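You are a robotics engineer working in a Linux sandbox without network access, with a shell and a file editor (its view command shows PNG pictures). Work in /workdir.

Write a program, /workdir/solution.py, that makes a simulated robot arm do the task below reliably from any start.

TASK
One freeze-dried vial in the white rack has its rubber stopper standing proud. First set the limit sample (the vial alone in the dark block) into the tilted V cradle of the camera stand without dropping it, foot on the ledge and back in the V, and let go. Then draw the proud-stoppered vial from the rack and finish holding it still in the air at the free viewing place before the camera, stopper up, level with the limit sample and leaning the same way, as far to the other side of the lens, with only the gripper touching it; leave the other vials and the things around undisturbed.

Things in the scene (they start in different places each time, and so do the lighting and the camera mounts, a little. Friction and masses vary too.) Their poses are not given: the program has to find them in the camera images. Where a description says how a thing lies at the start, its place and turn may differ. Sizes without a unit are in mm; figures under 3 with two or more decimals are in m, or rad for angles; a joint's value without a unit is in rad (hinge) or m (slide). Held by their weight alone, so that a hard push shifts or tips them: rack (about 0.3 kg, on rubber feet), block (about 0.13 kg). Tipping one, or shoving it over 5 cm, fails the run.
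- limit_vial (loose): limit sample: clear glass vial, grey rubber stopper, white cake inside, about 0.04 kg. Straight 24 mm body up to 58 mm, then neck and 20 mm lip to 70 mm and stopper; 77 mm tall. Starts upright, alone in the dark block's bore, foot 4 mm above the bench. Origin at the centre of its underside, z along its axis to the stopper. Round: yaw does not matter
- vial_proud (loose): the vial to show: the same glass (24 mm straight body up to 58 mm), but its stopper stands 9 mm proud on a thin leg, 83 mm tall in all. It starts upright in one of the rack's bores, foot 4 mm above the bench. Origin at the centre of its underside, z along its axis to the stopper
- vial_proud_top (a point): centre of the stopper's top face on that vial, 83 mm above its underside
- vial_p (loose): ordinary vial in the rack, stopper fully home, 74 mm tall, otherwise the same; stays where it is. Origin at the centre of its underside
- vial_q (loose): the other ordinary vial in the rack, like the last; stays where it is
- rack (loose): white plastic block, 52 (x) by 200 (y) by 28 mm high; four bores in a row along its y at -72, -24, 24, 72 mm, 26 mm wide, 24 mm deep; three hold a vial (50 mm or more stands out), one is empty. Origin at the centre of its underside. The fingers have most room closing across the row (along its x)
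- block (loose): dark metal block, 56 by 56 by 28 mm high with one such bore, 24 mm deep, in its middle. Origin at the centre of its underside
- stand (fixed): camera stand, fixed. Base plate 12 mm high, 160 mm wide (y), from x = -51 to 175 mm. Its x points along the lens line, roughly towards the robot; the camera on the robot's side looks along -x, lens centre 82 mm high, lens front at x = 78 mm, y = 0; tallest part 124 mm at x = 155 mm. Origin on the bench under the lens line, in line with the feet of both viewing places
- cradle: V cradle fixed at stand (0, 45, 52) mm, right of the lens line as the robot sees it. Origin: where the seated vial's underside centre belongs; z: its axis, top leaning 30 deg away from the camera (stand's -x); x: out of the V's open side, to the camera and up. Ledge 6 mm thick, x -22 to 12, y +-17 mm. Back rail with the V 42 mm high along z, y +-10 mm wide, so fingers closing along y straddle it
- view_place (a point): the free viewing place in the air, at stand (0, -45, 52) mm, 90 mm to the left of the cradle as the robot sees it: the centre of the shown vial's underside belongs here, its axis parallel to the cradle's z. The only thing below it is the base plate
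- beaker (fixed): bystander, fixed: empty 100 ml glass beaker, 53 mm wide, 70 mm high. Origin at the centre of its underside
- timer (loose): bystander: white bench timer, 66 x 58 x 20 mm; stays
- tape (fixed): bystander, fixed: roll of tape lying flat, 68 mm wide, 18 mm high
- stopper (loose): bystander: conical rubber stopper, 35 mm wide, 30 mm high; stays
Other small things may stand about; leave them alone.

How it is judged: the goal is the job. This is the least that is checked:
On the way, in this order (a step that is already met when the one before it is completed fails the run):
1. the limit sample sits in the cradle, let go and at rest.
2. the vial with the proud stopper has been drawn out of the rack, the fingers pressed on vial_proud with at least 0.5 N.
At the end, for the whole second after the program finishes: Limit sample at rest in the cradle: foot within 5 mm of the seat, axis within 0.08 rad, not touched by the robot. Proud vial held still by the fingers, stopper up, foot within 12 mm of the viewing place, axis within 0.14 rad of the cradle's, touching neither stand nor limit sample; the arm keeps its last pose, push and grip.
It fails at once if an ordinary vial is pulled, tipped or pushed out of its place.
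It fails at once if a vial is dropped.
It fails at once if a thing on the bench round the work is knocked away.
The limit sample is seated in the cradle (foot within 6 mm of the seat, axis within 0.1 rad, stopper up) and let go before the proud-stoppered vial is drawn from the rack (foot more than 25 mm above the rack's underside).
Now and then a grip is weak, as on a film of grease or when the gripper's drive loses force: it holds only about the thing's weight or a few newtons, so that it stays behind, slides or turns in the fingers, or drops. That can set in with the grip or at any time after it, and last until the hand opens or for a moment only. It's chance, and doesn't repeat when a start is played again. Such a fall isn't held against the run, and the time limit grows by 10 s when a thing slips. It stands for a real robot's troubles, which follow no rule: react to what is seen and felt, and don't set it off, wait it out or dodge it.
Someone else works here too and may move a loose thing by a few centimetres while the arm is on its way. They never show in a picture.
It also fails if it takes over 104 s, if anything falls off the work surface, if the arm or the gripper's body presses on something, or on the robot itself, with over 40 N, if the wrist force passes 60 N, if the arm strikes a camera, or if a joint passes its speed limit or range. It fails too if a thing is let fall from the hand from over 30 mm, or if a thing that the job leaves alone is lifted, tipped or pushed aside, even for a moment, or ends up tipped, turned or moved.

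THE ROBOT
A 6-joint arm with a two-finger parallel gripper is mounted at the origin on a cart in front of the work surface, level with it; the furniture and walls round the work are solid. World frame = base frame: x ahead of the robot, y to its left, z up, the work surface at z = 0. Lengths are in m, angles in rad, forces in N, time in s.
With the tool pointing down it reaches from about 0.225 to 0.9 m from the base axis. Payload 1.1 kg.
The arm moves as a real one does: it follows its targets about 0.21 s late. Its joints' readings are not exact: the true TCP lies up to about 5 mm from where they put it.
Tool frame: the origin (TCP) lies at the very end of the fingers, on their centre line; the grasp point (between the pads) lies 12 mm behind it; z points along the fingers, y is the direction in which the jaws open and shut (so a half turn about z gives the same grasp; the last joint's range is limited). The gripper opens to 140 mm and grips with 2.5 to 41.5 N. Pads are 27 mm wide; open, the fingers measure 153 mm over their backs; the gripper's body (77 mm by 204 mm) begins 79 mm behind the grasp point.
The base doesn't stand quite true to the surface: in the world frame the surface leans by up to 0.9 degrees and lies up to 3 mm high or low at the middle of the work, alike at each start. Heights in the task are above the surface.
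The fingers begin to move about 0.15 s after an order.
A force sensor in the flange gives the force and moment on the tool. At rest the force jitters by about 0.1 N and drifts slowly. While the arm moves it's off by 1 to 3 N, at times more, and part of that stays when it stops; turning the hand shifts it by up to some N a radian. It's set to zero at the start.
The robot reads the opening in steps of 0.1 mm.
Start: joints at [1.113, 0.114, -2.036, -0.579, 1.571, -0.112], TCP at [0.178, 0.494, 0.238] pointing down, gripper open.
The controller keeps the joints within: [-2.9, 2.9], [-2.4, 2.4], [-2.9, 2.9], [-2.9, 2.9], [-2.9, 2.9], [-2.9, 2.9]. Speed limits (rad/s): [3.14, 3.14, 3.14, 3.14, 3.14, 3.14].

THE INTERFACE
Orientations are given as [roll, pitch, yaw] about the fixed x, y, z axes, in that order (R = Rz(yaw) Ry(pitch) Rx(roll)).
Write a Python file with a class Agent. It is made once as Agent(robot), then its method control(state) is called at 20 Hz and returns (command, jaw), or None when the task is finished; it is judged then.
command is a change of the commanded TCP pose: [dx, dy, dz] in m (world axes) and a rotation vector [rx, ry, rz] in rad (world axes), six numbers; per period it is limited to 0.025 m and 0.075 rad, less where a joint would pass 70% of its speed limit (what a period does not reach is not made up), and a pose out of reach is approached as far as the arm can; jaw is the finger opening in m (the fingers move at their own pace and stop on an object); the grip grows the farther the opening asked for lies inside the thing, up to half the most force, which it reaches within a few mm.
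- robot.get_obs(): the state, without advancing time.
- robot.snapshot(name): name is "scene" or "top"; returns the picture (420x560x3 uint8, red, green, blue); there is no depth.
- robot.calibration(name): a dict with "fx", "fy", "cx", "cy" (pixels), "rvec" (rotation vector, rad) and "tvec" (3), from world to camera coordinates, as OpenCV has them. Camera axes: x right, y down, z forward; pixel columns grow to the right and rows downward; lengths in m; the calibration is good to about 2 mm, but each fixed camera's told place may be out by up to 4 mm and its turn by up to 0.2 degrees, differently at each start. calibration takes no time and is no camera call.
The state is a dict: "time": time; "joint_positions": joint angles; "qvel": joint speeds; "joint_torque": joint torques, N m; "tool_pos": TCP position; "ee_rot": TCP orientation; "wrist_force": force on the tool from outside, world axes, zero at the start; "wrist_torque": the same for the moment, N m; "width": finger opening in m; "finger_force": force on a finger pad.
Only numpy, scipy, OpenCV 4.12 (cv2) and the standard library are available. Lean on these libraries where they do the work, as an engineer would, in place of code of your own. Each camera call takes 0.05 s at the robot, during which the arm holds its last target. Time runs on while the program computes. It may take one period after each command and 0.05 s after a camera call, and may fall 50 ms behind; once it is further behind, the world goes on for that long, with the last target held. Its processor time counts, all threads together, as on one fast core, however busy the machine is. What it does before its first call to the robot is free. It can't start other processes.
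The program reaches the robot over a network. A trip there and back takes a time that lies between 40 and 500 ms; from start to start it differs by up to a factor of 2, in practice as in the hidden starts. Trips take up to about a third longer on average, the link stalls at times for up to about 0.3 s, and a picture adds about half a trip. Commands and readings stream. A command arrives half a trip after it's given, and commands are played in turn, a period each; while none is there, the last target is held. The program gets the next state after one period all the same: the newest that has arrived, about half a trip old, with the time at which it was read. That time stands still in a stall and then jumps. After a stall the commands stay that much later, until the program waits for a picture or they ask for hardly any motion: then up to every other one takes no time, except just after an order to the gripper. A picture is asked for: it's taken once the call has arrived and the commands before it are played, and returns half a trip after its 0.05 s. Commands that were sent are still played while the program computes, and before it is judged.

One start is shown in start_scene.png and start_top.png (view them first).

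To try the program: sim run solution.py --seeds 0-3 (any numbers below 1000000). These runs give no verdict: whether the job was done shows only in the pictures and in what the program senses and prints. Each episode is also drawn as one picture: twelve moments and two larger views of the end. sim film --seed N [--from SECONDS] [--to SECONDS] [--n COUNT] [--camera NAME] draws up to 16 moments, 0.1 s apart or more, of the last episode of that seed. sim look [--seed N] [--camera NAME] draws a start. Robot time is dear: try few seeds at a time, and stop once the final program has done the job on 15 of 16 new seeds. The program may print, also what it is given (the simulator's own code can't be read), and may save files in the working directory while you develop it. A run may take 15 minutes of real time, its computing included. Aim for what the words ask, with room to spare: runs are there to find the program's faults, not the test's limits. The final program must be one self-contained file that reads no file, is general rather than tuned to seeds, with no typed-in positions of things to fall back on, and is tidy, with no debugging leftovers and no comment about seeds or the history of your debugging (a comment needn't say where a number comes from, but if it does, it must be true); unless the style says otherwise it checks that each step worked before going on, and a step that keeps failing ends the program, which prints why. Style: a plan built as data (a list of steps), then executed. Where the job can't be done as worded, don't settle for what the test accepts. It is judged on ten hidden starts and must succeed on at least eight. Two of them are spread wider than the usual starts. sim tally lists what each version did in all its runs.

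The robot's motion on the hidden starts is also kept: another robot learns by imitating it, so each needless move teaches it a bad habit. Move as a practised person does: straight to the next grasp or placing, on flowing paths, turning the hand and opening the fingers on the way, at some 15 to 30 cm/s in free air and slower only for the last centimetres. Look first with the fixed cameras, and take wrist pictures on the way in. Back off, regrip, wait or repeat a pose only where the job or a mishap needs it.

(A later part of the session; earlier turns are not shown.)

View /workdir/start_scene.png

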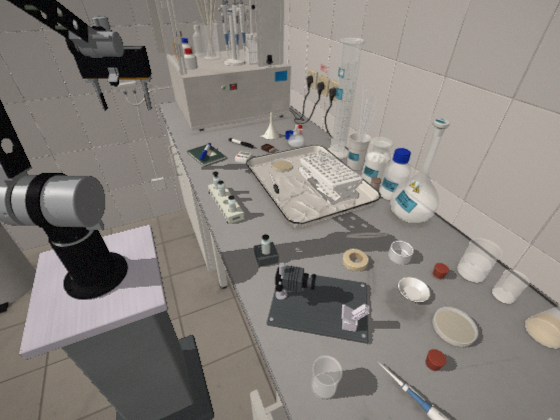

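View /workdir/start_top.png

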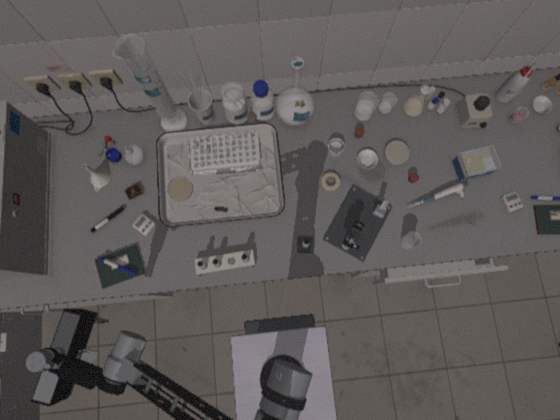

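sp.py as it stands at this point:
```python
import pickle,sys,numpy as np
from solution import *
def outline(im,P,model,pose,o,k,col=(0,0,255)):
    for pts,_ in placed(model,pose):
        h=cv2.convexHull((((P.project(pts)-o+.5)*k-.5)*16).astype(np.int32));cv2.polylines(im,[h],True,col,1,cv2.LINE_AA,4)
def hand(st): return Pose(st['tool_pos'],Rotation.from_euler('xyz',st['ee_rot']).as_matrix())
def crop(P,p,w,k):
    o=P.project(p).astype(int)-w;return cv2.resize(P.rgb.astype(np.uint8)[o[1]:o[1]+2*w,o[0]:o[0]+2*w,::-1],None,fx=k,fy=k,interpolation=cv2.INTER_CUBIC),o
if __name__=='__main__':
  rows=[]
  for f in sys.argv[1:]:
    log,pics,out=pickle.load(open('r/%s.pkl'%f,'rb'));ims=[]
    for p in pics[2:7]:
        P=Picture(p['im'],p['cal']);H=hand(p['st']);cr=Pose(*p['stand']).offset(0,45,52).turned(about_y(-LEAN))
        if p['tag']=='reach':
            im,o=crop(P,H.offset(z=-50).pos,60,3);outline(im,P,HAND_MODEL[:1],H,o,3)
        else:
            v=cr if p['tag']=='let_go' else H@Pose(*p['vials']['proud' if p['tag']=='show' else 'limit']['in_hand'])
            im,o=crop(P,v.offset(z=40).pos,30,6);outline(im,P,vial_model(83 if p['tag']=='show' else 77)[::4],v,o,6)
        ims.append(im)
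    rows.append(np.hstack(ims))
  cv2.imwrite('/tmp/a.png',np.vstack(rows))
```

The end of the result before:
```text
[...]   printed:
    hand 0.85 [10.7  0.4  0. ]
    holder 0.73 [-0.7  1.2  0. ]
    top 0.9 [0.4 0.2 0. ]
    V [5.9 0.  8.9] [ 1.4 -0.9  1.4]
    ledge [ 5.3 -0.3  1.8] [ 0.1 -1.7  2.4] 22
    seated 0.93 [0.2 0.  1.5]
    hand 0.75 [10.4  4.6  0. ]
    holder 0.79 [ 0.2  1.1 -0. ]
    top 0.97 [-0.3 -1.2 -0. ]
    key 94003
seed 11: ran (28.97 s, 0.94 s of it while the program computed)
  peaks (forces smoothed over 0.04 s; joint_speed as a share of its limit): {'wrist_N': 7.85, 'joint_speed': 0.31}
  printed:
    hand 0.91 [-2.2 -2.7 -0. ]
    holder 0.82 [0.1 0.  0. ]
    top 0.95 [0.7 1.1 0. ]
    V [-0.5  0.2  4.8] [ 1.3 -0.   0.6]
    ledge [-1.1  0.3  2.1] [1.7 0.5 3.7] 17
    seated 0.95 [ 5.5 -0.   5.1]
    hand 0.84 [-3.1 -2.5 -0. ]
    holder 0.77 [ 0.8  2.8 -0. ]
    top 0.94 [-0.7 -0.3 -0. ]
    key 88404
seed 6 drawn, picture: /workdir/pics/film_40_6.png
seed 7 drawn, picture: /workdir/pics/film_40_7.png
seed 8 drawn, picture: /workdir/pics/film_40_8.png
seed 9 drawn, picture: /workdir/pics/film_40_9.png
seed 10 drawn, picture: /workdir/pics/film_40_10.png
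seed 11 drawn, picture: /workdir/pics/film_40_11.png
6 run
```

```bash
cd /workdir; cat > t9.py <<'E'
from sp import *
rows=[]
for f in sys.argv[1:]:
    log,pics,out=pickle.load(open('r/%s.pkl'%f,'rb'));ims=[]
    S=Pose(*pics[2]['stand']);cr=S.offset(0,45,52).turned(about_y(-LEAN))
    T=Picture(pics[0]['im'],pics[0]['cal'])
    M=[T.slide(SCREW_MODEL,S.offset(*k/MM),4,1) for k in SCREWS]
    d=np.array([m.pose.pos-S.apply(k) for m,k in zip(M,SCREWS)]);print(np.round(d[:,:2]@S.rot[:2,:2]/MM,1).tolist(),[round(float(m.score),2) for m in M]);d=np.median(d,0)
    for p in pics[3:]:
        if p['tag']=='reach': continue
        P=Picture(p['im'],p['cal']);H=hand(p['st']).moved(p['skew']);top=p['cam']=='top'
        v=cr if p['tag']=='let_go' else H@Pose(*p['vials']['proud' if p['tag']=='show' else 'limit']['in_hand'])
        if top: v=v.moved(d)
        w,k=(18,9) if top else (27,6)
        im,o=crop(P,v.offset(z=40).pos,w,k)
        if top: im=cv2.convertScaleAbs(im,alpha=1.6)
        for pts,_ in placed(vial_model(83 if p['tag']=='show' else 77)[::4],v):
            for q in cv2.convexHull(((P.project(pts)-o+.5)*k).astype(np.int32))[:,0]: cv2.circle(im,tuple(q),1,(0,0,255),-1)
        ims.append(im)
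    rows.append(np.hstack(ims))
cv2.imwrite('/tmp/a.png',np.vstack(rows))
E
python3 t9.py 35422 58652 21807 14687 94003 88404
```

View /tmp/a.png

```text
[[-1.7, 3.8], [-2.2, 3.6], [-1.0, 4.3], [-1.9, 3.4]] [0.75, 0.85, 0.87, 0.92]
[[-3.0, -1.8], [-3.6, -2.6], [-3.2, -1.2], [-4.0, -1.6]] [0.97, 0.75, 0.93, 0.92]
[[3.6, 4.7], [-13.7, -4.3], [2.8, 3.8], [2.7, 3.2]] [0.94, 0.83, 0.95, 0.91]
[[-7.1, 1.6], [-6.1, 0.2], [-7.2, 0.3], [-6.1, -0.6]] [0.95, 0.85, 0.87, 0.86]
[[2.6, 3.4], [-15.4, -2.1], [1.7, 3.8], [1.6, 3.9]] [0.88, 0.73, 0.95, 0.93]
[[1.2, 1.8], [1.8, 2.2], [1.8, 2.5], [0.9, 0.7]] [0.81, 0.86, 0.88, 0.87]
```

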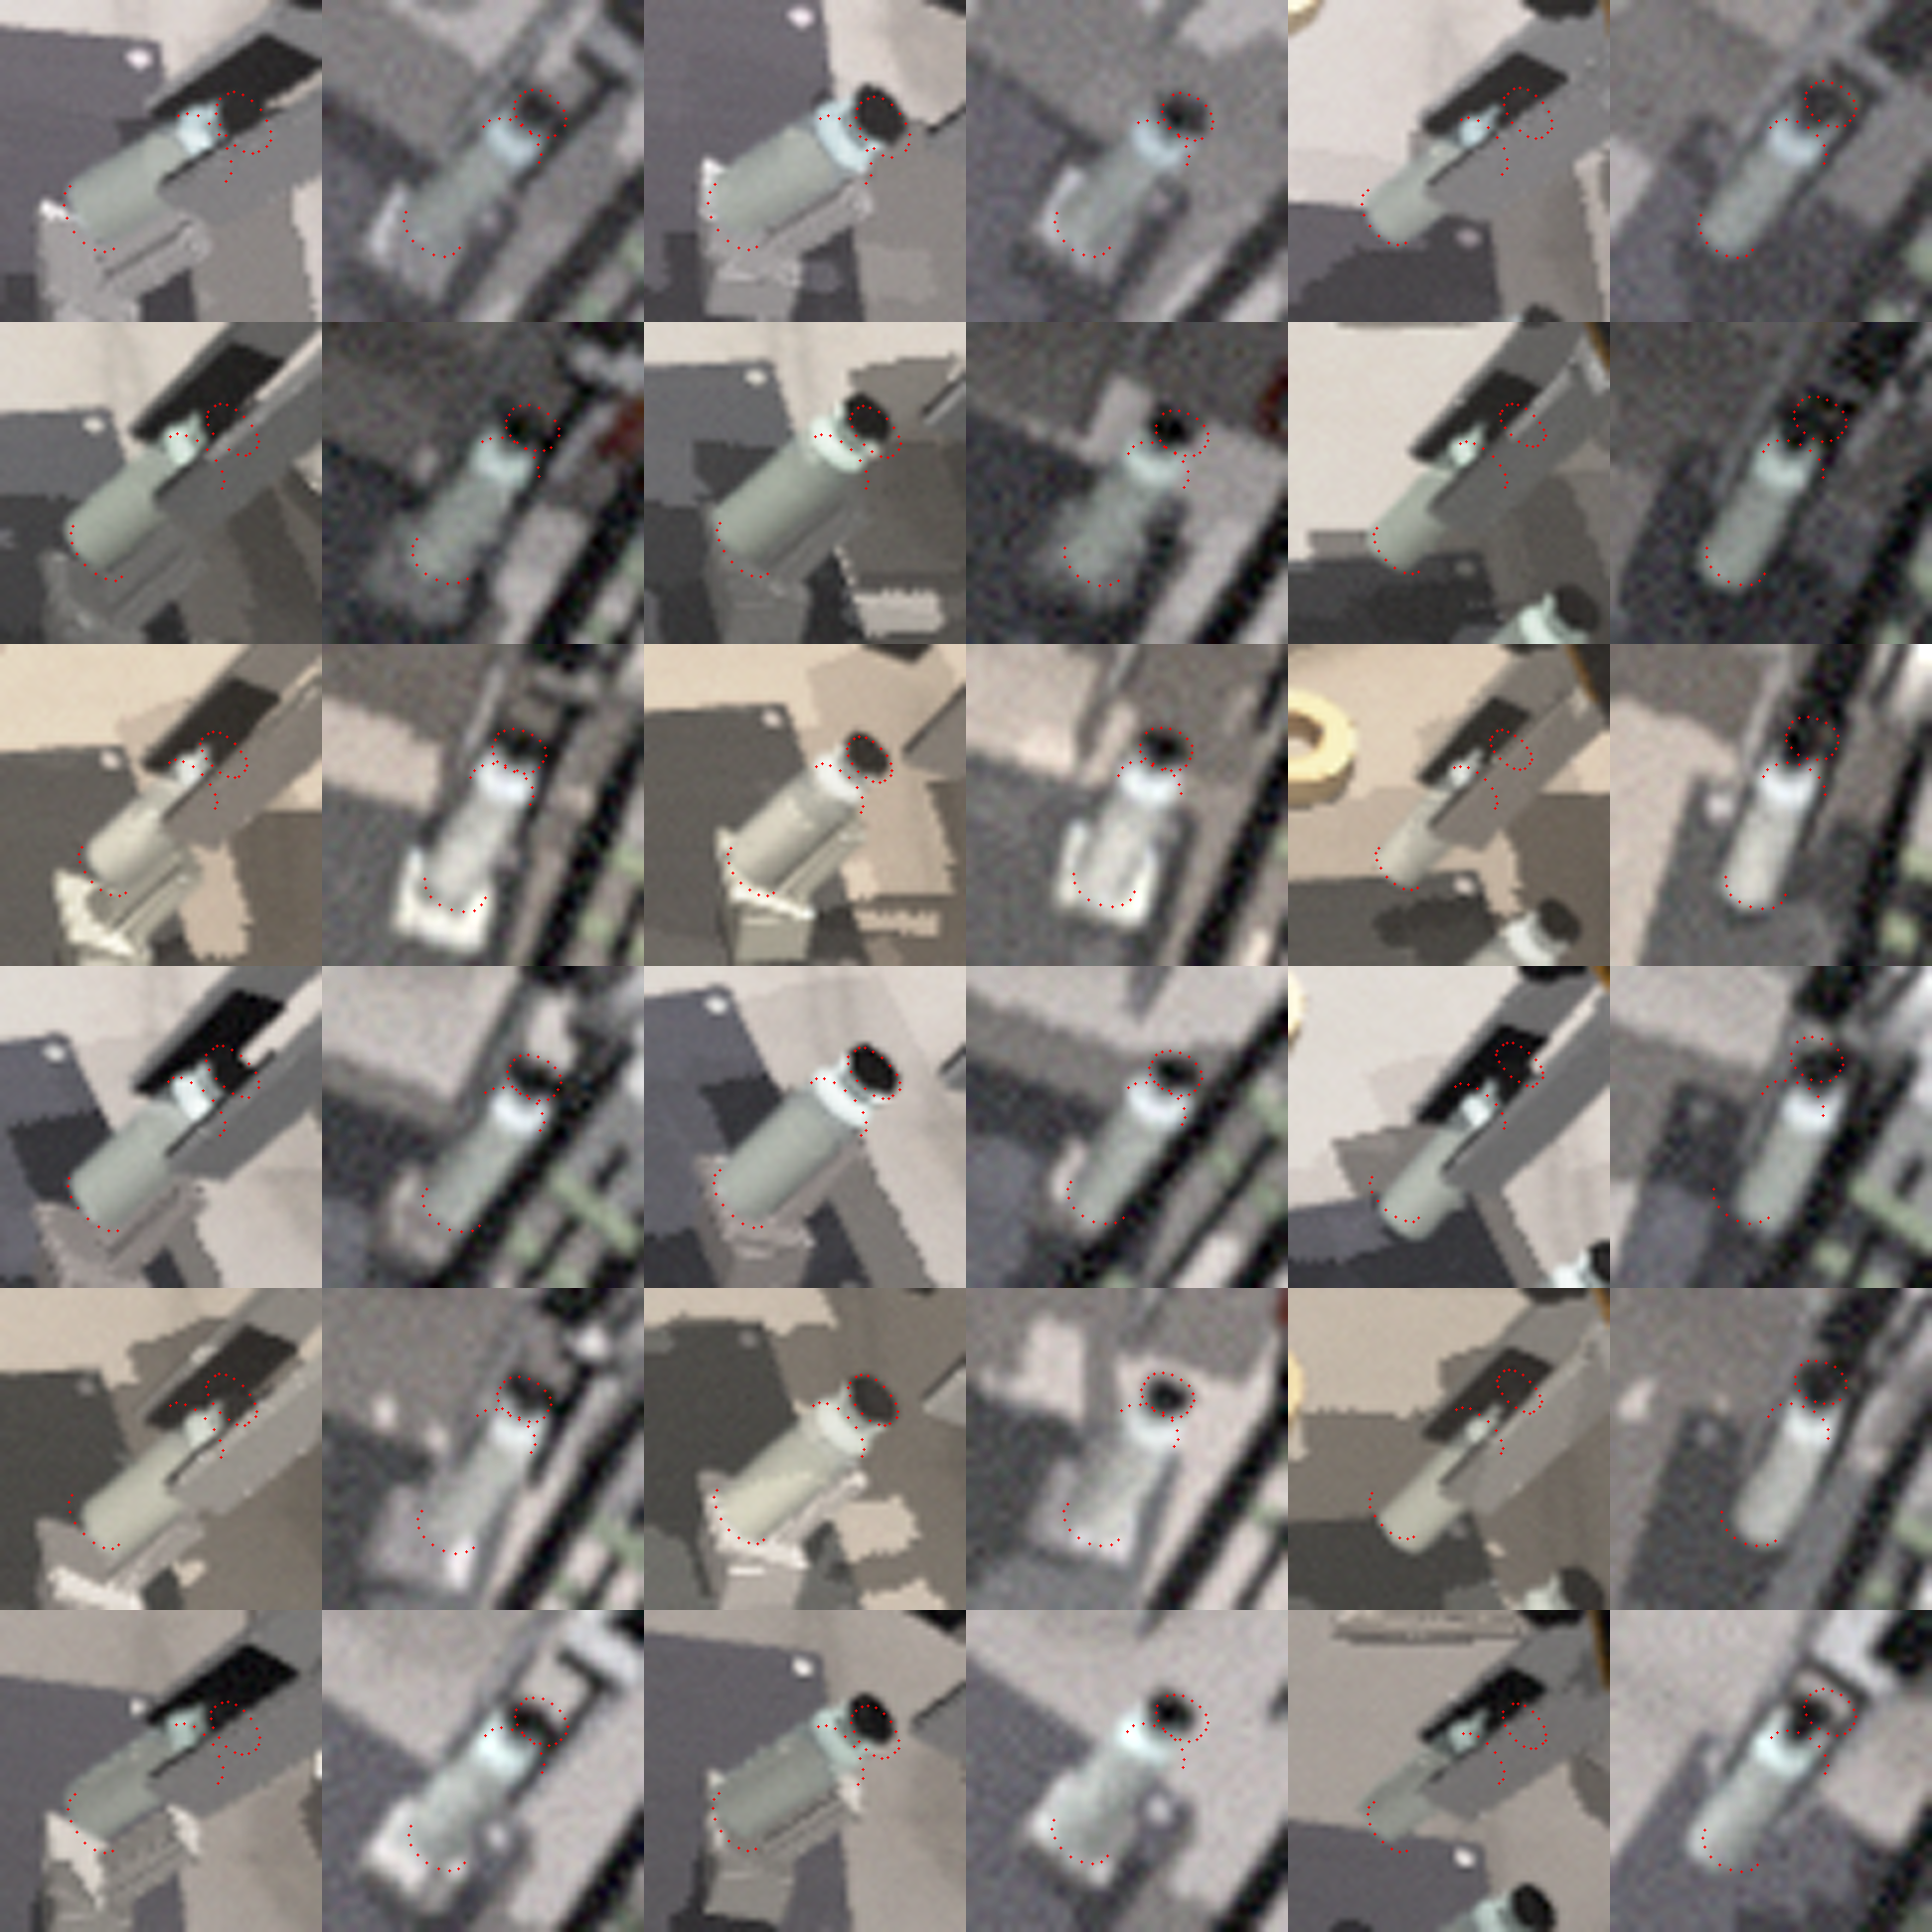

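```bash
cd /workdir; cat > probe.py <<'E'

_g=Job.grasp
def _grasp(self,vial):
    k=int(abs(self.eye[0])*1e6)%3+(vial.height==83)
    dz,a=[(12,0),(0,-.4),(6,.25),(3,-.2)][k]
    arm=self.arm
    hand=self.hand_over(vial,vial.grasp_height)
    real=hand.offset(z=-dz-12).turned(about_y(a)).offset(z=12)
    yield from arm.glide((self.command_for(real.offset(z=-55)), BRISK), (self.command_for(real), 0.1))
    yield from arm.hold(.3)
    yield from arm.move_jaw(SHUT, 0.12)
    yield from arm.wait_until(lambda: arm.state["finger_force"] > 12, 1.5)
    V=Pose(vial.pose.pos, hand.rot @ np.diag([-1.0, 1.0, -1.0]))
    vial.true=real.inverse()@V
    vial.in_hand = hand.inverse() @ V
    print('true',dz,a)
def _c(self,vial):
    keep=vial.in_hand; vial.in_hand=vial.true
    yield from self.arm.glide((self.arm.target.moved(.1*UP),.1))
    vial.in_hand=keep
    yield from self.arm.glide((self.command_for_vial(vial,self.view_place.offset(10,0,40)),.2),(self.command_for_vial(vial,self.view_place),.1))
    yield from self.arm.hold(.4); self.look(); self.look('top')
    yield from self.arm.glide((self.command_for_vial(vial,self.view_place.offset(25,0,50)),.1),(self.command_for_vial(vial,self.cradle.offset(25,0,50)),.1),(self.command_for_vial(vial,self.cradle.offset(22,0,28)),.1))
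    yield from self.arm.hold(.4); self.look(); self.look('top')
Job.grasp=_grasp; Job.c=_c
PLAN[3:]=[Step('c','limit')]
E
mv r r1; mkdir r; cat solution.py tail.py probe.py > dev.py; sim run dev.py --seeds 12-16 | grep -E "seed|true|key|wrist"
```

```text
seed 12: ran (17.87 s, 0.9 s of it while the program computed)
  peaks (forces smoothed over 0.04 s; joint_speed as a share of its limit): {'wrist_N': 23.64, 'joint_speed': 0.24}
    true 0 -0.4
    key 57457
seed 13: ran (17.88 s, 0.87 s of it while the program computed)
  peaks (forces smoothed over 0.04 s; joint_speed as a share of its limit): {'wrist_N': 1.12, 'joint_speed': 0.29}
    true 6 0.25
    key 27588
seed 14: ran (16.79 s, 0.87 s of it while the program computed)
  peaks (forces smoothed over 0.04 s; joint_speed as a share of its limit): {'wrist_N': 1.06, 'joint_speed': 0.29}
    true 6 0.25
    key 04955
seed 15: ran (16.82 s, 0.86 s of it while the program computed)
  peaks (forces smoothed over 0.04 s; joint_speed as a share of its limit): {'wrist_N': 1.27, 'joint_speed': 0.25}
    true 6 0.25
    key 51326
seed 16: ran (17.38 s, 0.91 s of it while the program computed)
  peaks (forces smoothed over 0.04 s; joint_speed as a share of its limit): {'wrist_N': 0.97, 'joint_speed': 0.28}
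    true 0 -0.4
    key 53541
seed 12 drawn, picture: /workdir/pics/film_45_12.png
seed 13 drawn, picture: /workdir/pics/film_45_13.png
seed 14 drawn, picture: /workdir/pics/film_45_14.png
seed 15 drawn, picture: /workdir/pics/film_45_15.png
seed 16 drawn, picture: /workdir/pics/film_45_16.png
```

```bash
cd /workdir; cat > t10.py <<'E'
from sp import *
import glob,copy,time
np.set_printoptions(precision=1,suppress=True,linewidth=200)
def tri(Ps,pts):
    A=0;b=0
    for P,p in zip(Ps,pts):
        r=p-P.eye;r/=np.linalg.norm(r);M=np.eye(3)-np.outer(r,r);A=A+M;b=b+M@P.eye
    return np.linalg.solve(A,b)
cases=[]
for f in sorted(glob.glob('r1/*.pkl'))+sorted(glob.glob('r/*.pkl')):
    log,pics,out=pickle.load(open(f,'rb'))
    S=Pose(*pics[2]['stand']);T=Picture(pics[0]['im'],pics[0]['cal']);S0=Picture(pics[1]['im'],pics[1]['cal'])
    d=np.median([T.slide(SCREW_MODEL,S.offset(*k/MM),4,1).pose.pos-S.apply(k) for k in SCREWS],0)
    def top(p):
        c=dict(p['cal']);c['tvec']=c['tvec']+T.view.rot@d;return Picture(p['im'],c)
    for a,b in zip(pics[2:],pics[3:]):
        if b['cam']=='top' and b['tag']!='let_go':
            v=a['vials']['proud' if a['tag']=='show' else 'limit']
            cases.append(dict(n=f[-9:-4]+a['tag'][:4],P=(Picture(a['im'],a['cal']),top(b)),B=(S0,top(pics[0])),H=hand(a['st']).moved(a['skew']),ih=Pose(*v['in_hand']),true=Pose(*v.get('true',v['in_hand'])),h=v['height'],S=S))
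if __name__=='__main__':
  ims=[]
  for c in cases:
    row=[]
    for P,B,w,k in zip(c['P'],c['B'],(27,18),(4,6)):
        p=(c['H']@c['ih']).offset(z=35).pos
        im,o=crop(P,p,w,k);row.append(im)
        ch=lambda Q:cv2.GaussianBlur(np.log(Q.rgb+10)@np.float32([-.7,1,-.3]),(0,0),.8)
        D=ch(P)-ch(B)
        g=cv2.resize(np.clip(80+1500*D[o[1]:o[1]+2*w,o[0]:o[0]+2*w],0,255).astype(np.uint8),None,fx=k,fy=k,interpolation=2);row.append(cv2.cvtColor(g,8))
    ims.append(np.hstack(row))
  ims=ims[:4]+ims[4:8]+ims[12:20]
  cv2.imwrite('/tmp/a.png',np.vstack([np.hstack(ims[i:i+2]) for i in range(0,16,2)]))
E
python3 t10.py
```

View /tmp/a.png

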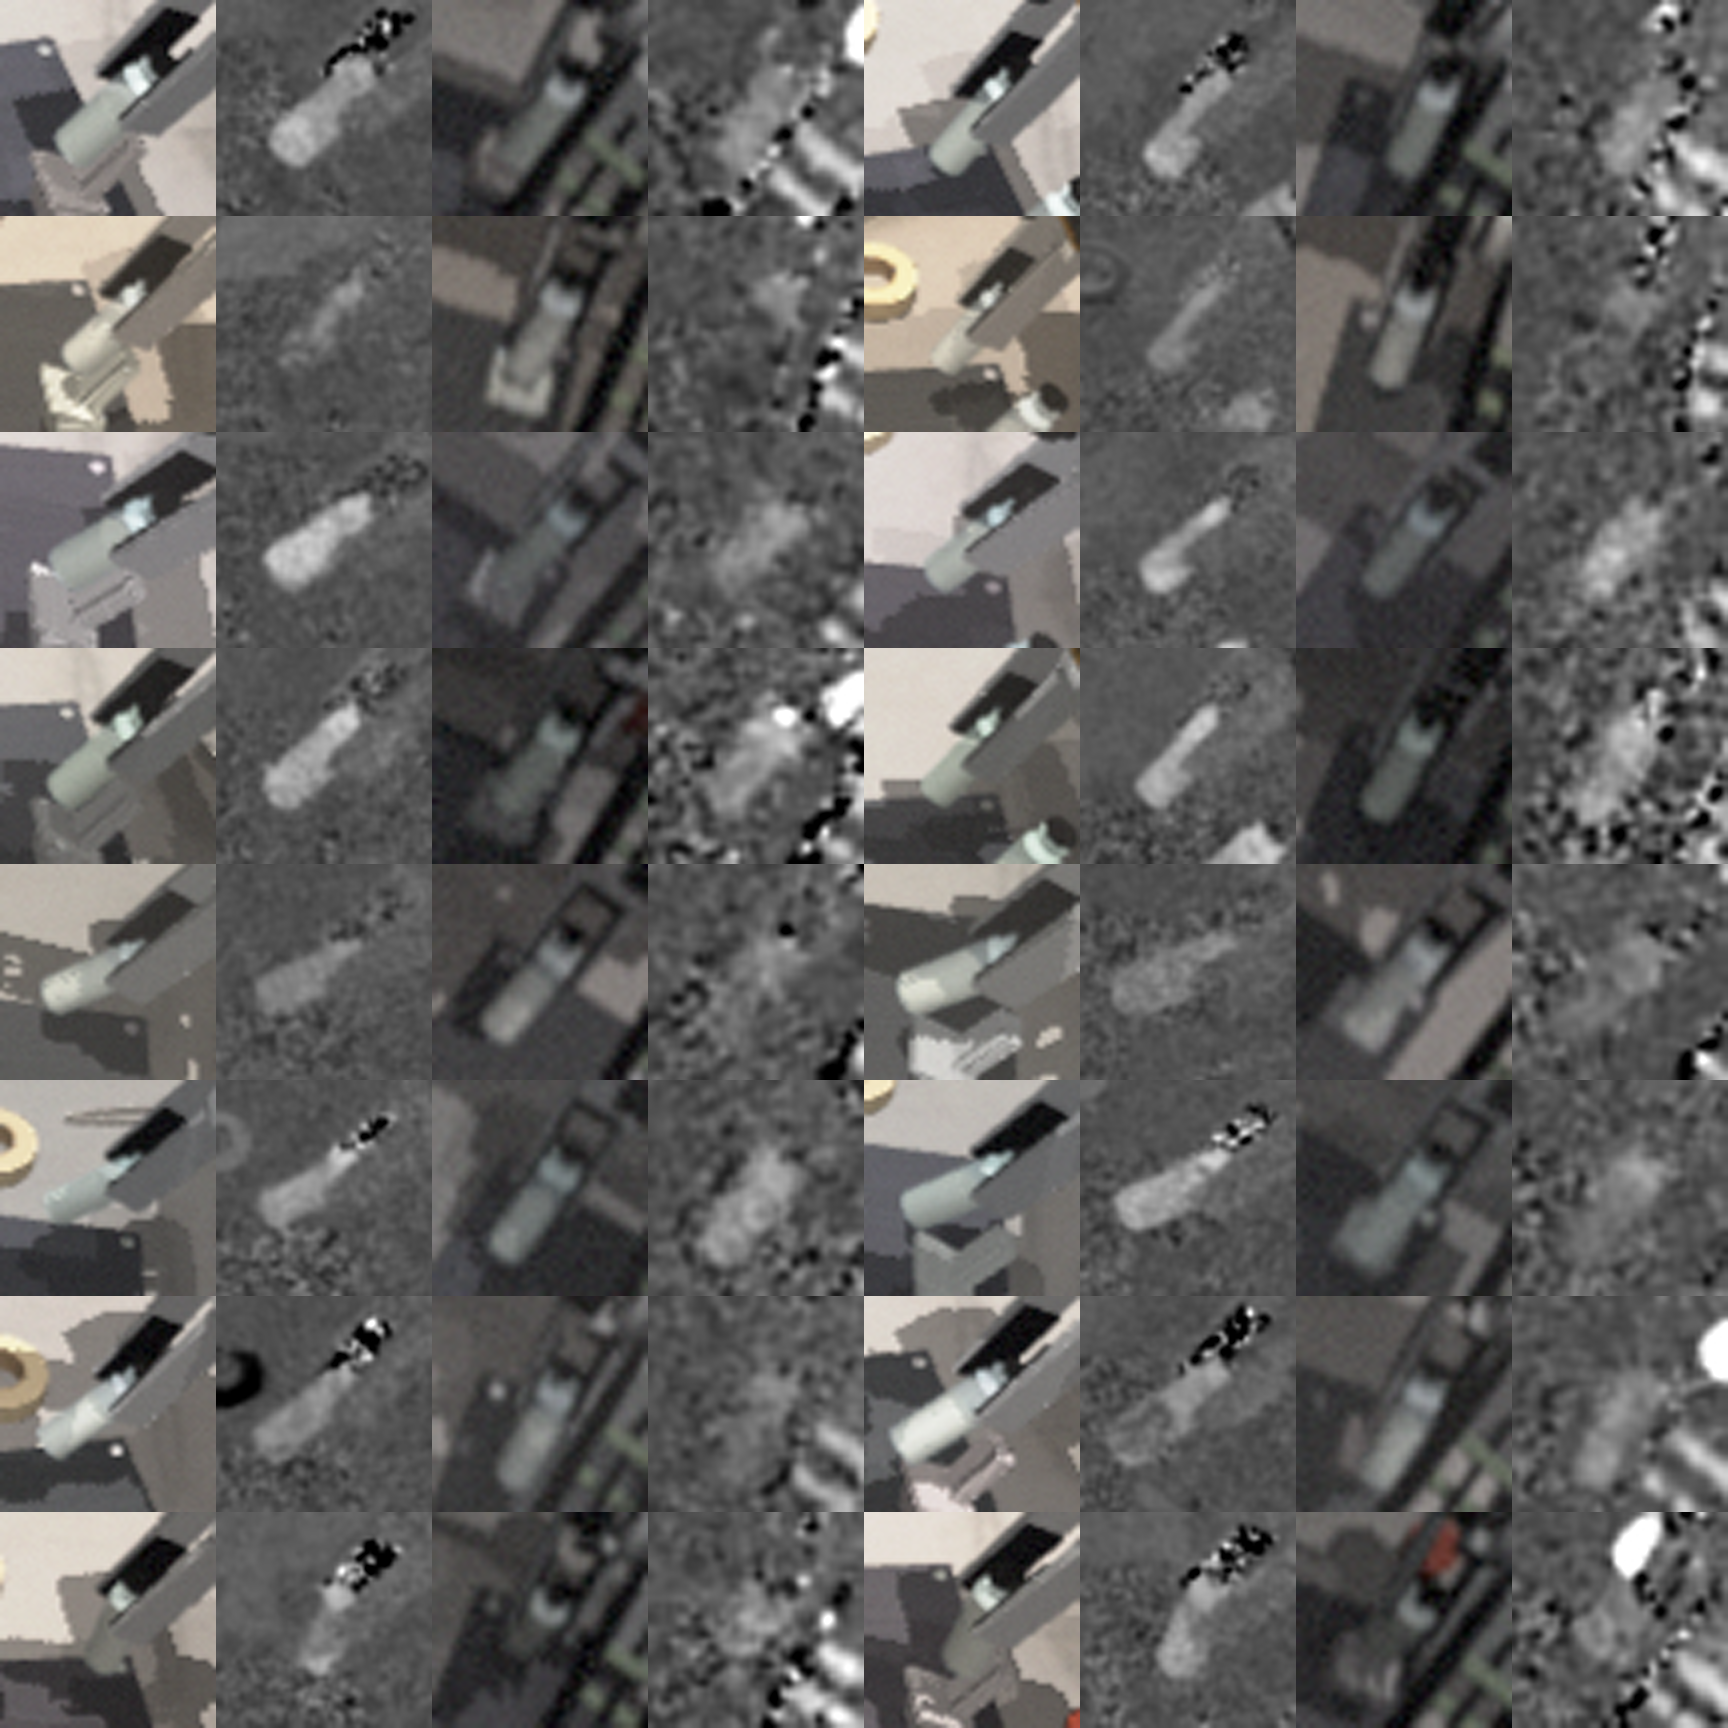

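```bash
cd /workdir; cat > t11.py <<'E'
from t10 import *
def tinted(P,B):
    Q=copy.copy(P)
    g=lambda p:np.log(p.rgb+10)@np.float32([-.7,1,-.3])
    w=np.clip((np.minimum(P.rgb[...,1],B.rgb[...,1])-25)/35,0,1)
    Q.tone=cv2.GaussianBlur(np.clip(g(P)-g(B),-.05,.15)*w,(3,3),.6);return Q
def peak(scores,reach):
    u, v = np.add(cv2.minMaxLoc(scores[1:-1, 1:-1])[3], 1)
    (du, across), (dv, down) = summit(scores[v, u - 1:u + 2]), summit(scores[v - 1:v + 2, u])
    return across + down - scores[v, u],np.array([u + du, v + dv]) - reach
def est(c,wt=.5):
    sc,top=c['P'];tn=tinted(sc,c['B'][0]);H=c['H'];h=c['h']
    fing=placed([(box((-16,16),(12,19),(-91,1.5)),None)],H)
    pad=placed(pad_model(24,-1),H)
    exp=H@c['ih']
    def tr(s,a,r):
        V=exp.offset(z=58-s).turned(about_y(a)).offset(z=-58)
        m1=placed([(cylinder(11.5,(0,60)),2),(cylinder(9.5,(60,70)),2)],V)+fing
        m2=[(p,s) for p,s in pad]+placed([(cylinder(12,(0,56)),None)]+vial_model(h,50),V)+fing
        I=Pose(np.zeros(3),np.eye(3))
        S=tn.correlate(tn.draw(m1,I,4),r)+wt*sc.correlate(sc.draw(m2,I,0),r)
        q,d=peak(S,r);return q/(1+wt),d,V,s,a
    R=[tr(s,a,4) for s in(0,8,16) for a in np.arange(-.6,.61,.15)]
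    _,_,_,s,a=best(R)
    R=[tr(s,a+k*.08,4) for k in(-1,0,1)];a+=.08*summit([r[0] for r in R])[0]
    q,d,V,s,a=tr(s,a,4)
    sh=V.offset(z=58).pos
    p1=sh+sc.displacement(sh,d,H.rot[:,1])
    m=top.slide(vial_model(h,45),V.moved(p1-sh),4,1)
    p2=m.pose.offset(z=58).pos
    p=tri((sc,top),(p1,p2));miss=np.linalg.norm(np.cross(p-p2,(p2-top.eye)/np.linalg.norm(p2-top.eye)))
    return V.moved(p-sh),q,m.score,miss,s,a
if __name__=='__main__':
 for wt in(.5,):
  for c in cases:
    t=time.time();V,q,q2,miss,s,a=est(c,wt);T=c['H']@c['true'];e=T.inverse()@V
    hb=c['P'][1].slide(HAND_MODEL,c['H'],4)
    print(c['n'],'%.2f %.2f miss %.1f s%d a%.2f'%(q,q2,miss/MM,s,a),'err foot',e.pos/MM,'sh',e.offset(z=58).pos/MM-[0,0,58],'da %.2f'%np.arctan2(e.rot[0,2],e.rot[2,2]),'| hand',round(hb.score,2),(hb.pose.pos-c['H'].pos)@c['S'].rot/MM,round(time.time()-t,2))
E
python3 t11.py
```

```text
14687carr 0.92 0.71 miss 0.0 s8 a-0.03 err foot [ 0.8 -0.8 -1.8] sh [-1.2 -0.8 -1.8] da -0.03 | hand 0.66 [-0.7  1.2  0. ] 0.1
14687show 0.90 0.80 miss 1.5 s8 a0.04 err foot [-7.3  4.3 -5. ] sh [-5.2  4.3 -5.1] da 0.04 | hand 0.66 [0.7 6.3 0. ] 0.09
21807carr 0.79 0.77 miss 0.3 s8 a-0.03 err foot [-2.3 -2.4  1. ] sh [-4.  -2.4  1. ] da -0.03 | hand 0.59 [-2.5 -0.7  0. ] 0.1
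21807show 0.85 0.80 miss 2.0 s8 a0.05 err foot [-5.  -4.8 -2. ] sh [-2.4 -4.8 -2. ] da 0.05 | hand 0.59 [-0.  -4.2 -0. ] 0.09
35422carr 0.93 0.78 miss 0.0 s8 a-0.02 err foot [-1.8 -3.7 -1. ] sh [-3.  -3.7 -1. ] da -0.02 | hand 0.51 [-2.5 -3.8  0. ] 0.1
35422show 0.92 0.81 miss 0.9 s8 a0.01 err foot [-5.  -3.8 -4.6] sh [-4.3 -3.8 -4.6] da 0.01 | hand 0.55 [-0.4 -4.1 -0. ] 0.09
58652carr 0.93 0.74 miss 1.3 s8 a-0.02 err foot [ 0.2 -5.1 -2.2] sh [-1.  -5.1 -2.2] da -0.02 | hand 0.58 [ 0.1 -3.8  0. ] 0.1
58652show 0.93 0.73 miss 2.0 s8 a0.01 err foot [-3.1 -6.1 -4.8] sh [-2.5 -6.1 -4.8] da 0.01 | hand 0.56 [ 2.9 -4.7  0. ] 0.09
88404carr 0.91 0.77 miss 0.5 s0 a-0.03 err foot [ 2.8 -4.6  0.2] sh [ 1.4 -4.6  0.2] da -0.03 | hand 0.52 [-0.5 -5.  -0. ] 0.09
88404show 0.87 0.81 miss 0.1 s8 a-0.00 err foot [ 2.4 -5.9 -3.1] sh [ 2.2 -5.9 -3.1] da -0.00 | hand 0.5 [ 0.7 -7.3 -0. ] 0.09
94003carr 0.85 0.81 miss 0.3 s0 a-0.01 err foot [-7.1  1.6 -1.9] sh [-7.6  1.6 -1.9] da -0.01 | hand 0.63 [-2.2  3.2  0. ] 0.1
94003show 0.85 0.77 miss 1.7 s8 a0.01 err foot [-8.   2.2 -3.7] sh [-7.3  2.2 -3.7] da 0.01 | hand 0.62 [-1.6  3.4  0. ] 0.09
04955_c 0.91 0.79 miss 0.1 s8 a-0.29 err foot [-0.3 -2.9  1. ] sh [-2.9 -2.9  1. ] da -0.04 | hand 0.49 [-1.7 -4.8 -0. ] 0.09
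04955_c 0.86 0.82 miss 0.2 s8 a-0.29 err foot [-3.1 -4.1 -0.4] sh [-5.2 -4.1 -0.5] da -0.04 | hand 0.51 [ -1.3 -16.9   0. ] 0.1
27588_c 0.92 0.73 miss 0.2 s8 a-0.27 err foot [-0.  -2.1  0.8] sh [-1.  -2.1  0.8] da -0.02 | hand 0.51 [ -0.6 -11.7   0. ] 0.09
27588_c 0.94 0.76 miss 0.5 s8 a-0.28 err foot [-0.1 -2.4 -0.1] sh [-1.8 -2.4 -0.2] da -0.03 | hand 0.52 [-0.7 -3.2  0. ] 0.09
51326_c 0.92 0.73 miss 0.3 s16 a-0.26 err foot [-2.5 -3.  -2.5] sh [-2.8 -3.  -2.5] da -0.01 | hand 0.6 [ 0.6 -2.2  0. ] 0.09
51326_c 0.77 0.75 miss 0.1 s16 a-0.25 err foot [-3.9 -3.4 -3.6] sh [-3.8 -3.4 -3.6] da 0.00 | hand 0.63 [-0.1 -1.7  0. ] 0.1
53541_c 0.80 0.76 miss 1.3 s8 a0.39 err foot [ 2.3 -0.2  0.1] sh [ 1.5 -0.2  0.1] da -0.01 | hand 0.6 [ 1.2 -4.4  0. ] 0.09
53541_c 0.84 0.69 miss 0.3 s8 a0.37 err foot [4.7 1.4 0.7] sh [3.  1.4 0.7] da -0.03 | hand 0.62 [ 0.4 -4.   0. ] 0.09
57457_c 0.81 0.80 miss 1.2 s8 a0.40 err foot [-0.4 -2.2 -3.2] sh [-0.3 -2.2 -3.2] da 0.00 | hand 0.53 [-1.2 -5.5  0. ] 0.09
57457_c 0.77 0.79 miss 1.0 s8 a0.38 err foot [ 1.8 -1.6  0.2] sh [ 0.6 -1.6  0.2] da -0.02 | hand 0.55 [-1.1 -4.9  0. ] 0.09
```

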